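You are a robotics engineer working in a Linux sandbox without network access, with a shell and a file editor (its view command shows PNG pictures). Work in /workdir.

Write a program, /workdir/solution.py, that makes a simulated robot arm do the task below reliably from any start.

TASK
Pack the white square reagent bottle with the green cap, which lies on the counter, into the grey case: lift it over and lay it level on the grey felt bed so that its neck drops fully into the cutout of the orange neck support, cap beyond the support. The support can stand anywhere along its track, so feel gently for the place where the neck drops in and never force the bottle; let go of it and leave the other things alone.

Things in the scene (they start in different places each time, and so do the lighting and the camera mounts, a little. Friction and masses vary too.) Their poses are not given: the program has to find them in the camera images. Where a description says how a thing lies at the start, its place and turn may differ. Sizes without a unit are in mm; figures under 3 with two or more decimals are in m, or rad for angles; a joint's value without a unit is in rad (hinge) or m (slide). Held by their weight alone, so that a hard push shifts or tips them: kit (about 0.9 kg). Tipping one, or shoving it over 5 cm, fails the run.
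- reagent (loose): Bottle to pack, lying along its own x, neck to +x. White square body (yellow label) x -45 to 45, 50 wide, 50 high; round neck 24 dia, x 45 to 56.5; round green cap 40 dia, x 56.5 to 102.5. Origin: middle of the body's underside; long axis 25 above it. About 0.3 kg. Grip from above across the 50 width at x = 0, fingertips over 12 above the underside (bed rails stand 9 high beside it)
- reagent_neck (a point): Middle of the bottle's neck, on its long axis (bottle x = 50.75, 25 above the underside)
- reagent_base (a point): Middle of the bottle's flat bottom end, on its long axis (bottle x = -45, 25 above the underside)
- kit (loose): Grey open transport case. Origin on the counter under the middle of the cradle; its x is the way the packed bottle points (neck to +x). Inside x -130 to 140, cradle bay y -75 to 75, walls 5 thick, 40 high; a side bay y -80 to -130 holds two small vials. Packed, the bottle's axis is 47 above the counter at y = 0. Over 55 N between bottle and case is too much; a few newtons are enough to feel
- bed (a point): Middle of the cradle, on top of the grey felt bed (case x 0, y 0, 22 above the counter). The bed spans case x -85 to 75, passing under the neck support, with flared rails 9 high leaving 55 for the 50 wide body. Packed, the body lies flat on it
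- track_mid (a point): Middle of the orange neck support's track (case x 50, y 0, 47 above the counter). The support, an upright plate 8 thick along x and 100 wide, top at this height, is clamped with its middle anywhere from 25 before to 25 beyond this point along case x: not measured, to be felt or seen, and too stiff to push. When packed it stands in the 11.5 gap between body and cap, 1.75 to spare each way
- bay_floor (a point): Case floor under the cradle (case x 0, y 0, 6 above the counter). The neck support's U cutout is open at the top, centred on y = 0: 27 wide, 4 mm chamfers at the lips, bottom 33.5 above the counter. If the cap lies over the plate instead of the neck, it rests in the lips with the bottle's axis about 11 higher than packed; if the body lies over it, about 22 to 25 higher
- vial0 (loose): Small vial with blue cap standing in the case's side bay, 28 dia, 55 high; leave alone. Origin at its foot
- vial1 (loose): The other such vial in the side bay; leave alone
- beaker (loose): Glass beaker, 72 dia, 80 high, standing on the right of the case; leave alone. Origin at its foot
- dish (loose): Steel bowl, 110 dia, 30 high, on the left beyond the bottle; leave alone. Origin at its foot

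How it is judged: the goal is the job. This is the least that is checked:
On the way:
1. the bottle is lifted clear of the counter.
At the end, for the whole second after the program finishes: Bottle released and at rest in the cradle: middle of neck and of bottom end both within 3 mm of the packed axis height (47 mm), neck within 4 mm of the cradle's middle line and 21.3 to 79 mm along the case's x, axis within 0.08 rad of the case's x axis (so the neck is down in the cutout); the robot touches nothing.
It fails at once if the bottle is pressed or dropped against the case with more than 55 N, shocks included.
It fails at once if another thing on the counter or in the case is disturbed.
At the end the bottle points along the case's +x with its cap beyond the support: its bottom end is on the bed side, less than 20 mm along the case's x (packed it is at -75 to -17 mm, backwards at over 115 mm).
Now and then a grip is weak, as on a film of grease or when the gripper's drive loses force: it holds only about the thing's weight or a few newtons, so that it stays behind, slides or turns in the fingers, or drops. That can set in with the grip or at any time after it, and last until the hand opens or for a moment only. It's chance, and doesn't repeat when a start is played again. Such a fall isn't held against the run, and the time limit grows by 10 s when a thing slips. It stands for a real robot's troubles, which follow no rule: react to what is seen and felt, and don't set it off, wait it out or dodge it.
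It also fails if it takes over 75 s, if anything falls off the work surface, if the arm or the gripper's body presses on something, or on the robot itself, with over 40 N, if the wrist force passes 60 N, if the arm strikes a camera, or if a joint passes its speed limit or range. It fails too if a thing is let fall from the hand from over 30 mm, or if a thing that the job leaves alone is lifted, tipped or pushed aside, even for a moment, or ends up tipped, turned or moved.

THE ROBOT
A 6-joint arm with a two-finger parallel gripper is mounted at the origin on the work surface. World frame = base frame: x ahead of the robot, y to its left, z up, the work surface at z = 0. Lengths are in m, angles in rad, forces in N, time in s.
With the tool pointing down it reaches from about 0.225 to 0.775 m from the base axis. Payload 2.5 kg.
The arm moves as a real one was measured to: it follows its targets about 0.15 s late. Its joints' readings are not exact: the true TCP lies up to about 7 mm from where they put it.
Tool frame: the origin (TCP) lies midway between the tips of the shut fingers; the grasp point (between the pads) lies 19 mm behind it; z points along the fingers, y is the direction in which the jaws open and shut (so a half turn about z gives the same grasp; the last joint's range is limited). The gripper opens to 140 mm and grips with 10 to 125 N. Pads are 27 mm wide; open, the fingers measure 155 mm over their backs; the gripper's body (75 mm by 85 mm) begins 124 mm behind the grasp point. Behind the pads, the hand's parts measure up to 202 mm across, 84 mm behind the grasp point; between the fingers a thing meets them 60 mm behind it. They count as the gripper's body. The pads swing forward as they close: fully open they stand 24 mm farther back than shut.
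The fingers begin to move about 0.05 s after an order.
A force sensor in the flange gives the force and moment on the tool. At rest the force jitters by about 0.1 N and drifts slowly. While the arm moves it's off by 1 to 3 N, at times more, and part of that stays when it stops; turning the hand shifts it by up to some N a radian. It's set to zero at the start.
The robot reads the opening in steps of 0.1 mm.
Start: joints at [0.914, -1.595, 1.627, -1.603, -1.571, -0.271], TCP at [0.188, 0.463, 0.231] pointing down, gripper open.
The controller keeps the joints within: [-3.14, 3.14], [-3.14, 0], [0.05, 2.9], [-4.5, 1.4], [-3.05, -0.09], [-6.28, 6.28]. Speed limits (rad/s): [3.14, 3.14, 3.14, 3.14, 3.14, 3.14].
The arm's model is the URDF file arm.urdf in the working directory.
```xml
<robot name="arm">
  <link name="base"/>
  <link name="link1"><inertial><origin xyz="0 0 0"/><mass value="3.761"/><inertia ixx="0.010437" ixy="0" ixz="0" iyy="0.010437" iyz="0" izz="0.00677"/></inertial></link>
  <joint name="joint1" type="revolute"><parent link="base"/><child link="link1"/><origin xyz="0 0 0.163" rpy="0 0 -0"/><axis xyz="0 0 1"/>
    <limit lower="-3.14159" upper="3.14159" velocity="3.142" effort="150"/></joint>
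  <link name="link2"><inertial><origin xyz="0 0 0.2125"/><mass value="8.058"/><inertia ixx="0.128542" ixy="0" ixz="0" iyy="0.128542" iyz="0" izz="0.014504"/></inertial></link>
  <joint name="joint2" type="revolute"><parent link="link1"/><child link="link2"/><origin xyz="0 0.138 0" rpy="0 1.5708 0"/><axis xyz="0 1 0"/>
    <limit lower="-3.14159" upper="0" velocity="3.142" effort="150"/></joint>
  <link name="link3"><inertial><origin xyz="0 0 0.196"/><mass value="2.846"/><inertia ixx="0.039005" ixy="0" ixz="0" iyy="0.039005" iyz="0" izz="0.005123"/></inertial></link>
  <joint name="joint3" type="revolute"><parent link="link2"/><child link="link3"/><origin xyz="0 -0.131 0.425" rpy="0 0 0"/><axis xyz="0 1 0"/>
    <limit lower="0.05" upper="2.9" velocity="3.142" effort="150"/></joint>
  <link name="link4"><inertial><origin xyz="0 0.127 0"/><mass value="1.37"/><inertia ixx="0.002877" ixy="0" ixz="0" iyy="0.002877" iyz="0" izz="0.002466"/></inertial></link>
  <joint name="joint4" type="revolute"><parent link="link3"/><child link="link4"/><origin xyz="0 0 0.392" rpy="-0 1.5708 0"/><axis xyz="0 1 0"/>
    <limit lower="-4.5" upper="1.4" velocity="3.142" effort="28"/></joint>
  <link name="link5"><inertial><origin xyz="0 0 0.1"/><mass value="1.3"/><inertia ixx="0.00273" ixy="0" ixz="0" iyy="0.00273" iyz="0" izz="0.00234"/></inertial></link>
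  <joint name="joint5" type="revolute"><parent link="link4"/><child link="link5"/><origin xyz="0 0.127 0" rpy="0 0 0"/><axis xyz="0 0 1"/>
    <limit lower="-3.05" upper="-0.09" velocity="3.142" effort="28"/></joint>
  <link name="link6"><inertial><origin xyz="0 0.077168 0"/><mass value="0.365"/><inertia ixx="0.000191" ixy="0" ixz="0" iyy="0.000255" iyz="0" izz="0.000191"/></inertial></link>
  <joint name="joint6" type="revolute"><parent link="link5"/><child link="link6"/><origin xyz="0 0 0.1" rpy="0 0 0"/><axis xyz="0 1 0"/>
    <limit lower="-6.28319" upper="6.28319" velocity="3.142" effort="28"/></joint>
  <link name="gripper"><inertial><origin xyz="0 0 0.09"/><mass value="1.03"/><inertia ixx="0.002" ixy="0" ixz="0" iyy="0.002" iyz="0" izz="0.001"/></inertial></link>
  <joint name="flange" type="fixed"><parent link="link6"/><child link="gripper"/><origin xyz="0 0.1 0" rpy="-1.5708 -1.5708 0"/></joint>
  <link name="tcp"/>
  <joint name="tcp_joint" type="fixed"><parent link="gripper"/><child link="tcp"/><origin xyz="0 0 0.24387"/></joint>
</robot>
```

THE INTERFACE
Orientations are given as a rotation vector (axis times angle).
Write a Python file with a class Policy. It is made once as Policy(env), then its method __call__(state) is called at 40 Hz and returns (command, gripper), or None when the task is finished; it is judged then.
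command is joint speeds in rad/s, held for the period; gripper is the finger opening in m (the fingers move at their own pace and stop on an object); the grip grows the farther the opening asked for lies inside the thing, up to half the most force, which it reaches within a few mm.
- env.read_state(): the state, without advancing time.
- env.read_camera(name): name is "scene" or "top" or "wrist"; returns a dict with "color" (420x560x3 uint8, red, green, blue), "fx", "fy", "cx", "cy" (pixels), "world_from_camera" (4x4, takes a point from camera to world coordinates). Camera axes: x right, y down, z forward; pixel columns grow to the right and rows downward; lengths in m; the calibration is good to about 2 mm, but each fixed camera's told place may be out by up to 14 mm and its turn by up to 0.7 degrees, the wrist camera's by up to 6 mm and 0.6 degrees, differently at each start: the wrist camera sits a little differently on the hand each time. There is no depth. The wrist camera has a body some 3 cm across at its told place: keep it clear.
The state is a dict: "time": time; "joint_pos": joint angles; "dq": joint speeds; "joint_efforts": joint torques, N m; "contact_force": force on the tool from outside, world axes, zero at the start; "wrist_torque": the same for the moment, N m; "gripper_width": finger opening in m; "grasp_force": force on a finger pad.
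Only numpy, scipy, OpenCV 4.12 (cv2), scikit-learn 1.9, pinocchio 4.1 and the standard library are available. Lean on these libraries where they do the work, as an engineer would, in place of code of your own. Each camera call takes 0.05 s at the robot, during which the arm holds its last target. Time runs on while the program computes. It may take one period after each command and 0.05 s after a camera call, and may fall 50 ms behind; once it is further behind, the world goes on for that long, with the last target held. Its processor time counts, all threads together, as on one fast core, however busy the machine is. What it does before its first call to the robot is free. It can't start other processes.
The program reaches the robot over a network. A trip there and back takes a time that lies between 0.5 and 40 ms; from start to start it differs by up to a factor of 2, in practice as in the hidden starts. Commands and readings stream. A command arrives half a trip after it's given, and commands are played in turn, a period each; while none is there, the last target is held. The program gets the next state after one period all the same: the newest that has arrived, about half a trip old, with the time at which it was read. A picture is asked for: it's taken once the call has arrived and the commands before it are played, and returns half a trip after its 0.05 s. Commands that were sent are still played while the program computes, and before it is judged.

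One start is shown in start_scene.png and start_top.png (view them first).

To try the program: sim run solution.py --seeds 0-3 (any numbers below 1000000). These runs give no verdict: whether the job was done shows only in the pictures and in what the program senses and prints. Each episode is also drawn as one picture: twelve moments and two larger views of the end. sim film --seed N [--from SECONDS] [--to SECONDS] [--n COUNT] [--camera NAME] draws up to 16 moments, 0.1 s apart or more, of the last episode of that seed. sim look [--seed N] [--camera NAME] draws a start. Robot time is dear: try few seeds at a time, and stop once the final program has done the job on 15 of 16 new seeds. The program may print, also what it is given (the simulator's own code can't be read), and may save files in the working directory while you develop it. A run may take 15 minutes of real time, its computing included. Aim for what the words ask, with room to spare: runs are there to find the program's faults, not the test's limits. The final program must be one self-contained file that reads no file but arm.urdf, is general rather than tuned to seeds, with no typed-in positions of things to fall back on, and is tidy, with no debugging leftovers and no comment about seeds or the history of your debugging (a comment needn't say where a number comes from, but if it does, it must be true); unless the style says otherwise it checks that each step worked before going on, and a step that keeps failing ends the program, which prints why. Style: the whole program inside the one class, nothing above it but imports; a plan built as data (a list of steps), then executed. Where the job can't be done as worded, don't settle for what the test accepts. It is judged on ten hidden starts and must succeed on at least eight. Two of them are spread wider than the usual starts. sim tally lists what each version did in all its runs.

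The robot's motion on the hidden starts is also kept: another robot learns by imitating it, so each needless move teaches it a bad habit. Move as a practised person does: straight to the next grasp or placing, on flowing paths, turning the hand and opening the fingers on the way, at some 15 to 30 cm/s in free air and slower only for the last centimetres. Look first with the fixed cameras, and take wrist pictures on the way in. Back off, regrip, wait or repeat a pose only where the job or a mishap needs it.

```bash
cd /workdir; ls -la; sim --help; nproc; python -V
```

View /workdir/start_scene.png

View /workdir/start_top.png

```text
total 624
drwxr-xr-x  3 agent agent   4096 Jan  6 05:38 .
drwxr-xr-x 23 root  root    4096 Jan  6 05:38 ..
-rw-r--r--  1 agent agent   2854 Jan  1  1970 arm.urdf
drwxr-xr-x  2 agent agent   4096 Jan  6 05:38 pics
-rw-r--r--  1 agent agent 335683 Jan  1  1970 start_scene.png
-rw-r--r--  1 agent agent 285508 Jan  1  1970 start_top.png
usage: sim [-h] {run,look,film,tally} ...

positional arguments:
  {run,look,film,tally}

options:
  -h, --help            show this help message and exit
4
Python 3.13.15
```

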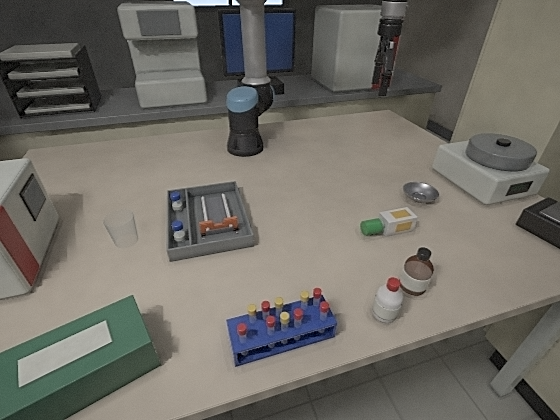

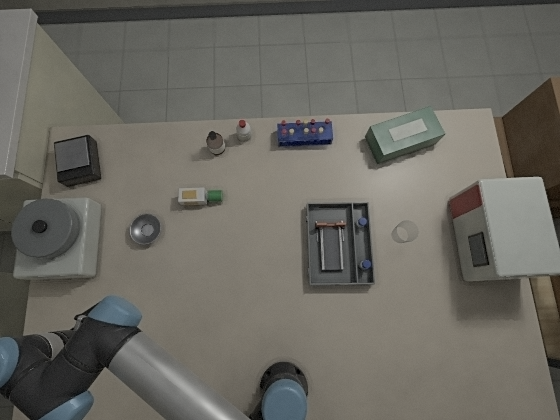

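```bash
cd /workdir; for c in run look film tally; do sim $c --help; done; ls pics; cat arm.urdf | head -5; for s in 1 2 3 4 5 6; do sim look --seed $s --camera top; done; sim look --seed 1 --camera wrist
```

```text
usage: sim run [-h] [--seeds SEEDS] [--film] program

positional arguments:
  program

options:
  -h, --help     show this help message and exit
  --seeds SEEDS
  --film
usage: sim look [-h] [--seed SEED] [--camera CAMERA]

options:
  -h, --help       show this help message and exit
  --seed SEED
  --camera CAMERA
usage: sim film [-h] [--seed SEED] [--from START] [--to STOP] [--n N]
                [--camera CAMERA]

options:
  -h, --help       show this help message and exit
  --seed SEED
  --from START
  --to STOP
  --n N
  --camera CAMERA
usage: sim tally [-h] [program]

positional arguments:
  program

options:
  -h, --help  show this help message and exit
<robot name="arm">
  <link name="base"/>
  <link name="link1"><inertial><origin xyz="0 0 0"/><mass value="3.761"/><inertia ixx="0.010437" ixy="0" ixz="0" iyy="0.010437" iyz="0" izz="0.00677"/></inertial></link>
  <joint name="joint1" type="revolute"><parent link="base"/><child link="link1"/><origin xyz="0 0 0.163" rpy="0 0 -0"/><axis xyz="0 0 1"/>
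    <limit lower="-3.14159" upper="3.14159" velocity="3.142" effort="150"/></joint>
picture: /workdir/pics/look_1.png
picture: /workdir/pics/look_2.png
picture: /workdir/pics/look_3.png
picture: /workdir/pics/look_4.png
picture: /workdir/pics/look_5.png
picture: /workdir/pics/look_6.png
picture: /workdir/pics/look_7.png
```

```bash
cd /workdir; python -c "
import cv2,numpy as np
I=[cv2.imread(f'pics/look_{i}.png') for i in range(1,8)]
print([i.shape for i in I])
cv2.imwrite('m.png',np.vstack([np.hstack(I[:3]),np.hstack(I[3:6])]))"
```

View /workdir/m.png

View /workdir/pics/look_7.png

```text
[(420, 560, 3), (420, 560, 3), (420, 560, 3), (420, 560, 3), (420, 560, 3), (420, 560, 3), (420, 560, 3)]
```

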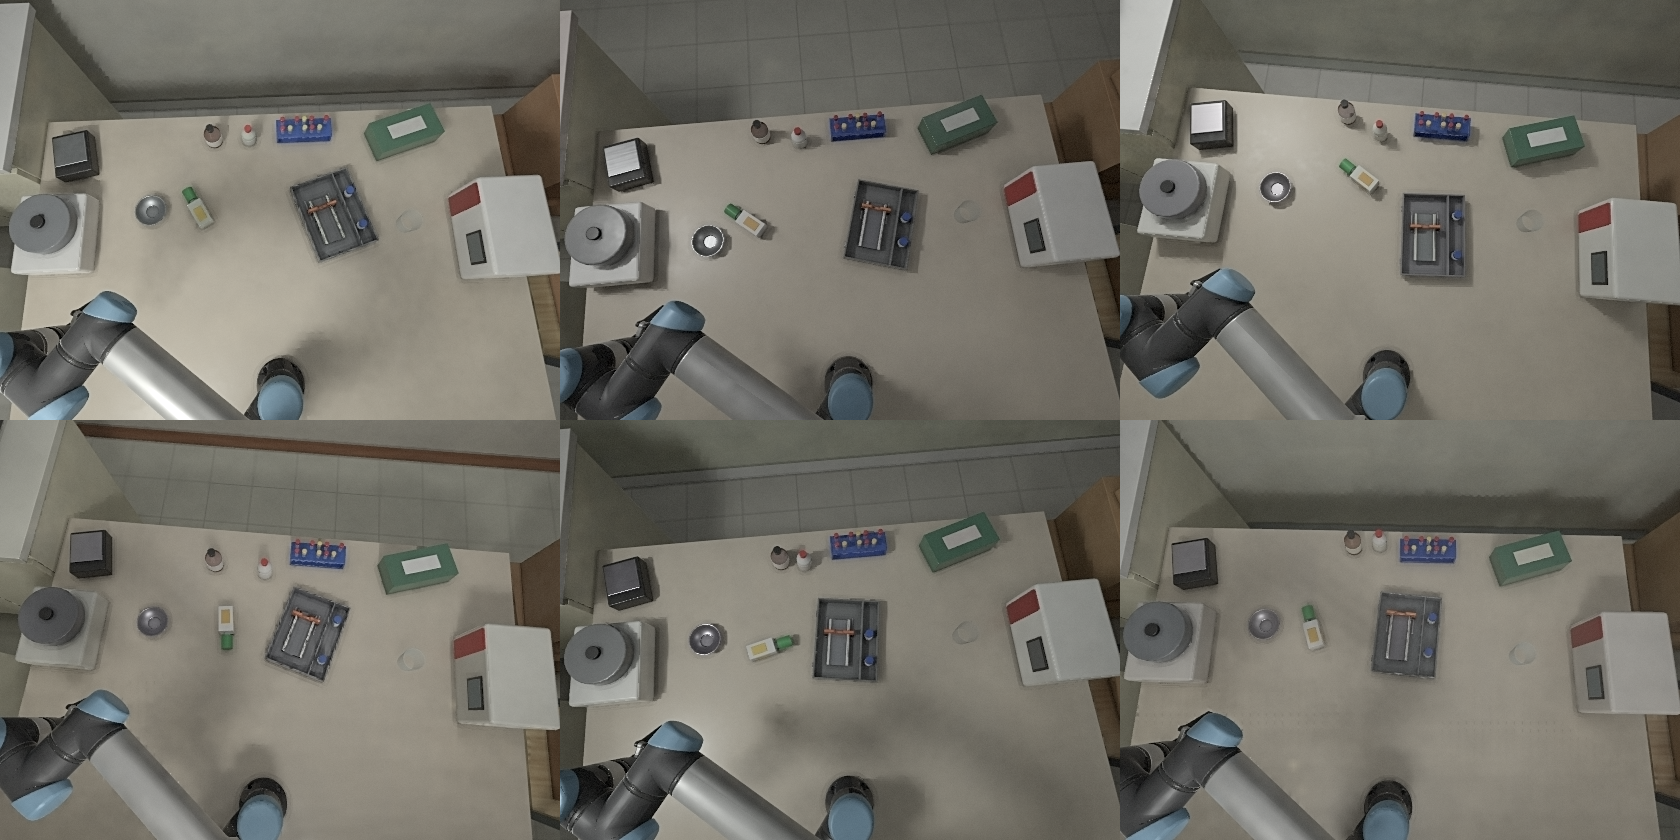

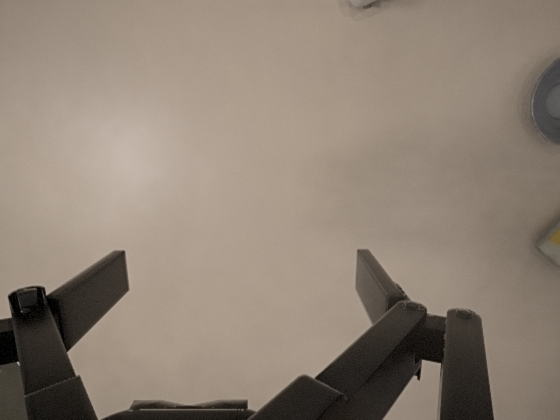

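```bash
cd /workdir; mkdir -p d; cat > probe.py <<'E'
import numpy as np, pickle, time, pinocchio as pin
class Policy:
    def __init__(s, env):
        s.env=env
        m=pin.buildModelFromUrdf('arm.urdf'); d=m.createData()
        st=env.read_state(); print(st)
        c={n:env.read_camera(n) for n in ('scene','top','wrist')}
        pin.framesForwardKinematics(m,d,np.array(st['joint_pos']))
        T=d.oMf[m.getFrameId('tcp')].homogeneous
        np.set_printoptions(precision=4,suppress=True)
        print(T)
        for n in c: print(n,{k:v for k,v in c[n].items() if k!='color'})
        print(np.linalg.inv(T)@c['wrist']['world_from_camera'])
        print(env.read_state()['time'])
        pickle.dump((st,c),open(f'd/start_{int(time.time()*1000)}.pkl','wb'))
    def __call__(s,st): return None
E
sim run probe.py --seeds 0-1; ls d
```

```text
seed 0: ran (1.45 s)
  peaks (forces smoothed over 0.04 s; joint_speed as a share of its limit): {'wrist_N': 0.02, 'joint_speed': 0.0}
  printed:
    {'time': 0.0, 'joint_pos': array([ 0.913692, -1.5945  ,  1.627212, -1.6035  , -1.5708  , -0.271308]), 'dq': array([ 4.20317677e-04, -9.57156900e-06,  3.73555893e-04, -1.40388610e-03,
            4.78954595e-04, -2.44992729e-04]), 'joint_efforts': array([ 5.67827111e-03, -2.25695419e+01, -2.36891151e+01, -2.63033842e+00,
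           -1.29541913e-02,  2.84038164e-03]), 'contact_force': array([0., 0., 0.]), 'wrist_torque': array([-8.51185966e-05, -1.19764585e-03,  7.24468429e-04]), 'grasp_force': 0.0, 'gripper_width': 0.139944}
    [[ 0.3763  0.9265 -0.      0.1881]
     [ 0.9265 -0.3763 -0.      0.4633]
     [-0.      0.     -1.      0.2312]
     [ 0.      0.      0.      1.    ]]
    scene {'fx': 321.0486151537538, 'fy': 321.0486151537538, 'cx': 279.78012976378085, 'cy': 208.62116563640078, 'world_from_camera': array([[ 0.3431,  0.5715, -0.7455,  1.1779],
           [ 0.9393, -0.2018,  0.2775, -0.2426],
           [ 0.0081, -0.7954, -0.606 ,  0.5874],
           [ 0.    ,  0.    ,  0.    ,  1.    ]])}
    top {'fx': 345.50086665003465, 'fy': 345.50086665003465, 'cx': 276.5830153332051, 'cy': 211.5219261006972, 'world_from_camera': array([[-0.0295, -0.9735,  0.2267,  0.2894],
           [-0.9996,  0.0294, -0.0039, -0.0124],
           [-0.0029, -0.2267, -0.974 ,  1.1745],
           [ 0.    ,  0.    ,  0.    ,  1.    ]])}
    wrist {'fx': 344.56734125407115, 'fy': 344.56734125407115, 'cx': 282.4761203702223, 'cy': 217.65194658826468, 'world_from_camera': array([[ 0.9269, -0.3654, -0.0862,  0.2369],
           [-0.3754, -0.9019, -0.2135,  0.527 ],
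           [ 0.0003,  0.2302, -0.9731,  0.4545],
           [ 0.    ,  0.    ,  0.    ,  1.    ]])}
    [[ 0.001  -0.9731 -0.2302  0.0774]
     [ 1.      0.0009  0.0005  0.0211]
     [-0.0003 -0.2302  0.9731 -0.2233]
     [ 0.      0.      0.      1.    ]]
    0.15
seed 1: ran (1.46 s)
  peaks (forces smoothed over 0.04 s; joint_speed as a share of its limit): {'wrist_N': 0.02, 'joint_speed': 0.0}
  printed:
    {'time': 0.0, 'joint_pos': array([ 0.913704, -1.5945  ,  1.6272  , -1.6035  , -1.5708  , -0.271296]), 'dq': array([-1.46392424e-05,  2.97042724e-04,  4.66324705e-04, -1.16828653e-03,
            1.68930393e-03,  3.03823016e-04]), 'joint_efforts': array([ 7.22147686e-03, -2.25788737e+01, -2.36855929e+01, -2.62928159e+00,
           -5.09035821e-03,  6.62081368e-03]), 'contact_force': array([0., 0., 0.]), 'wrist_torque': array([0.0138814 , 0.00925373, 0.00523066]), 'grasp_force': 0.0, 'gripper_width': 0.139944}
    [[ 0.3763  0.9265  0.      0.1881]
     [ 0.9265 -0.3763 -0.      0.4633]
     [-0.      0.     -1.      0.2312]
     [ 0.      0.      0.      1.    ]]
    scene {'fx': 321.0486151537538, 'fy': 321.0486151537538, 'cx': 279.78012976378085, 'cy': 208.62116563640078, 'world_from_camera': array([[ 0.3739,  0.5399, -0.7541,  1.1842],
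           [ 0.9274, -0.2073,  0.3115, -0.2617],
           [ 0.0119, -0.8158, -0.5782,  0.5413],
           [ 0.    ,  0.    ,  0.    ,  1.    ]])}
    top {'fx': 345.50086665003465, 'fy': 345.50086665003465, 'cx': 276.5830153332051, 'cy': 211.5219261006972, 'world_from_camera': array([[-0.0379, -0.9713,  0.2349,  0.262 ],
           [-0.9992,  0.0404,  0.0059,  0.0012],
           [-0.0152, -0.2345, -0.972 ,  1.1892],
           [ 0.    ,  0.    ,  0.    ,  1.    ]])}
    wrist {'fx': 344.56734125407115, 'fy': 344.56734125407115, 'cx': 282.4761203702223, 'cy': 217.65194658826468, 'world_from_camera': array([[ 0.9269, -0.3654, -0.0862,  0.2369],
           [-0.3754, -0.9019, -0.2135,  0.527 ],
           [ 0.0003,  0.2302, -0.9731,  0.4545],
           [ 0.    ,  0.    ,  0.    ,  1.    ]])}
    [[ 0.001  -0.9731 -0.2302  0.0774]
     [ 1.      0.0009  0.0005  0.0211]
     [-0.0003 -0.2302  0.9731 -0.2233]
     [ 0.      0.      0.      1.    ]]
    0.1583
2 run
start_1799213978069.pkl
start_1799213978524.pkl
```

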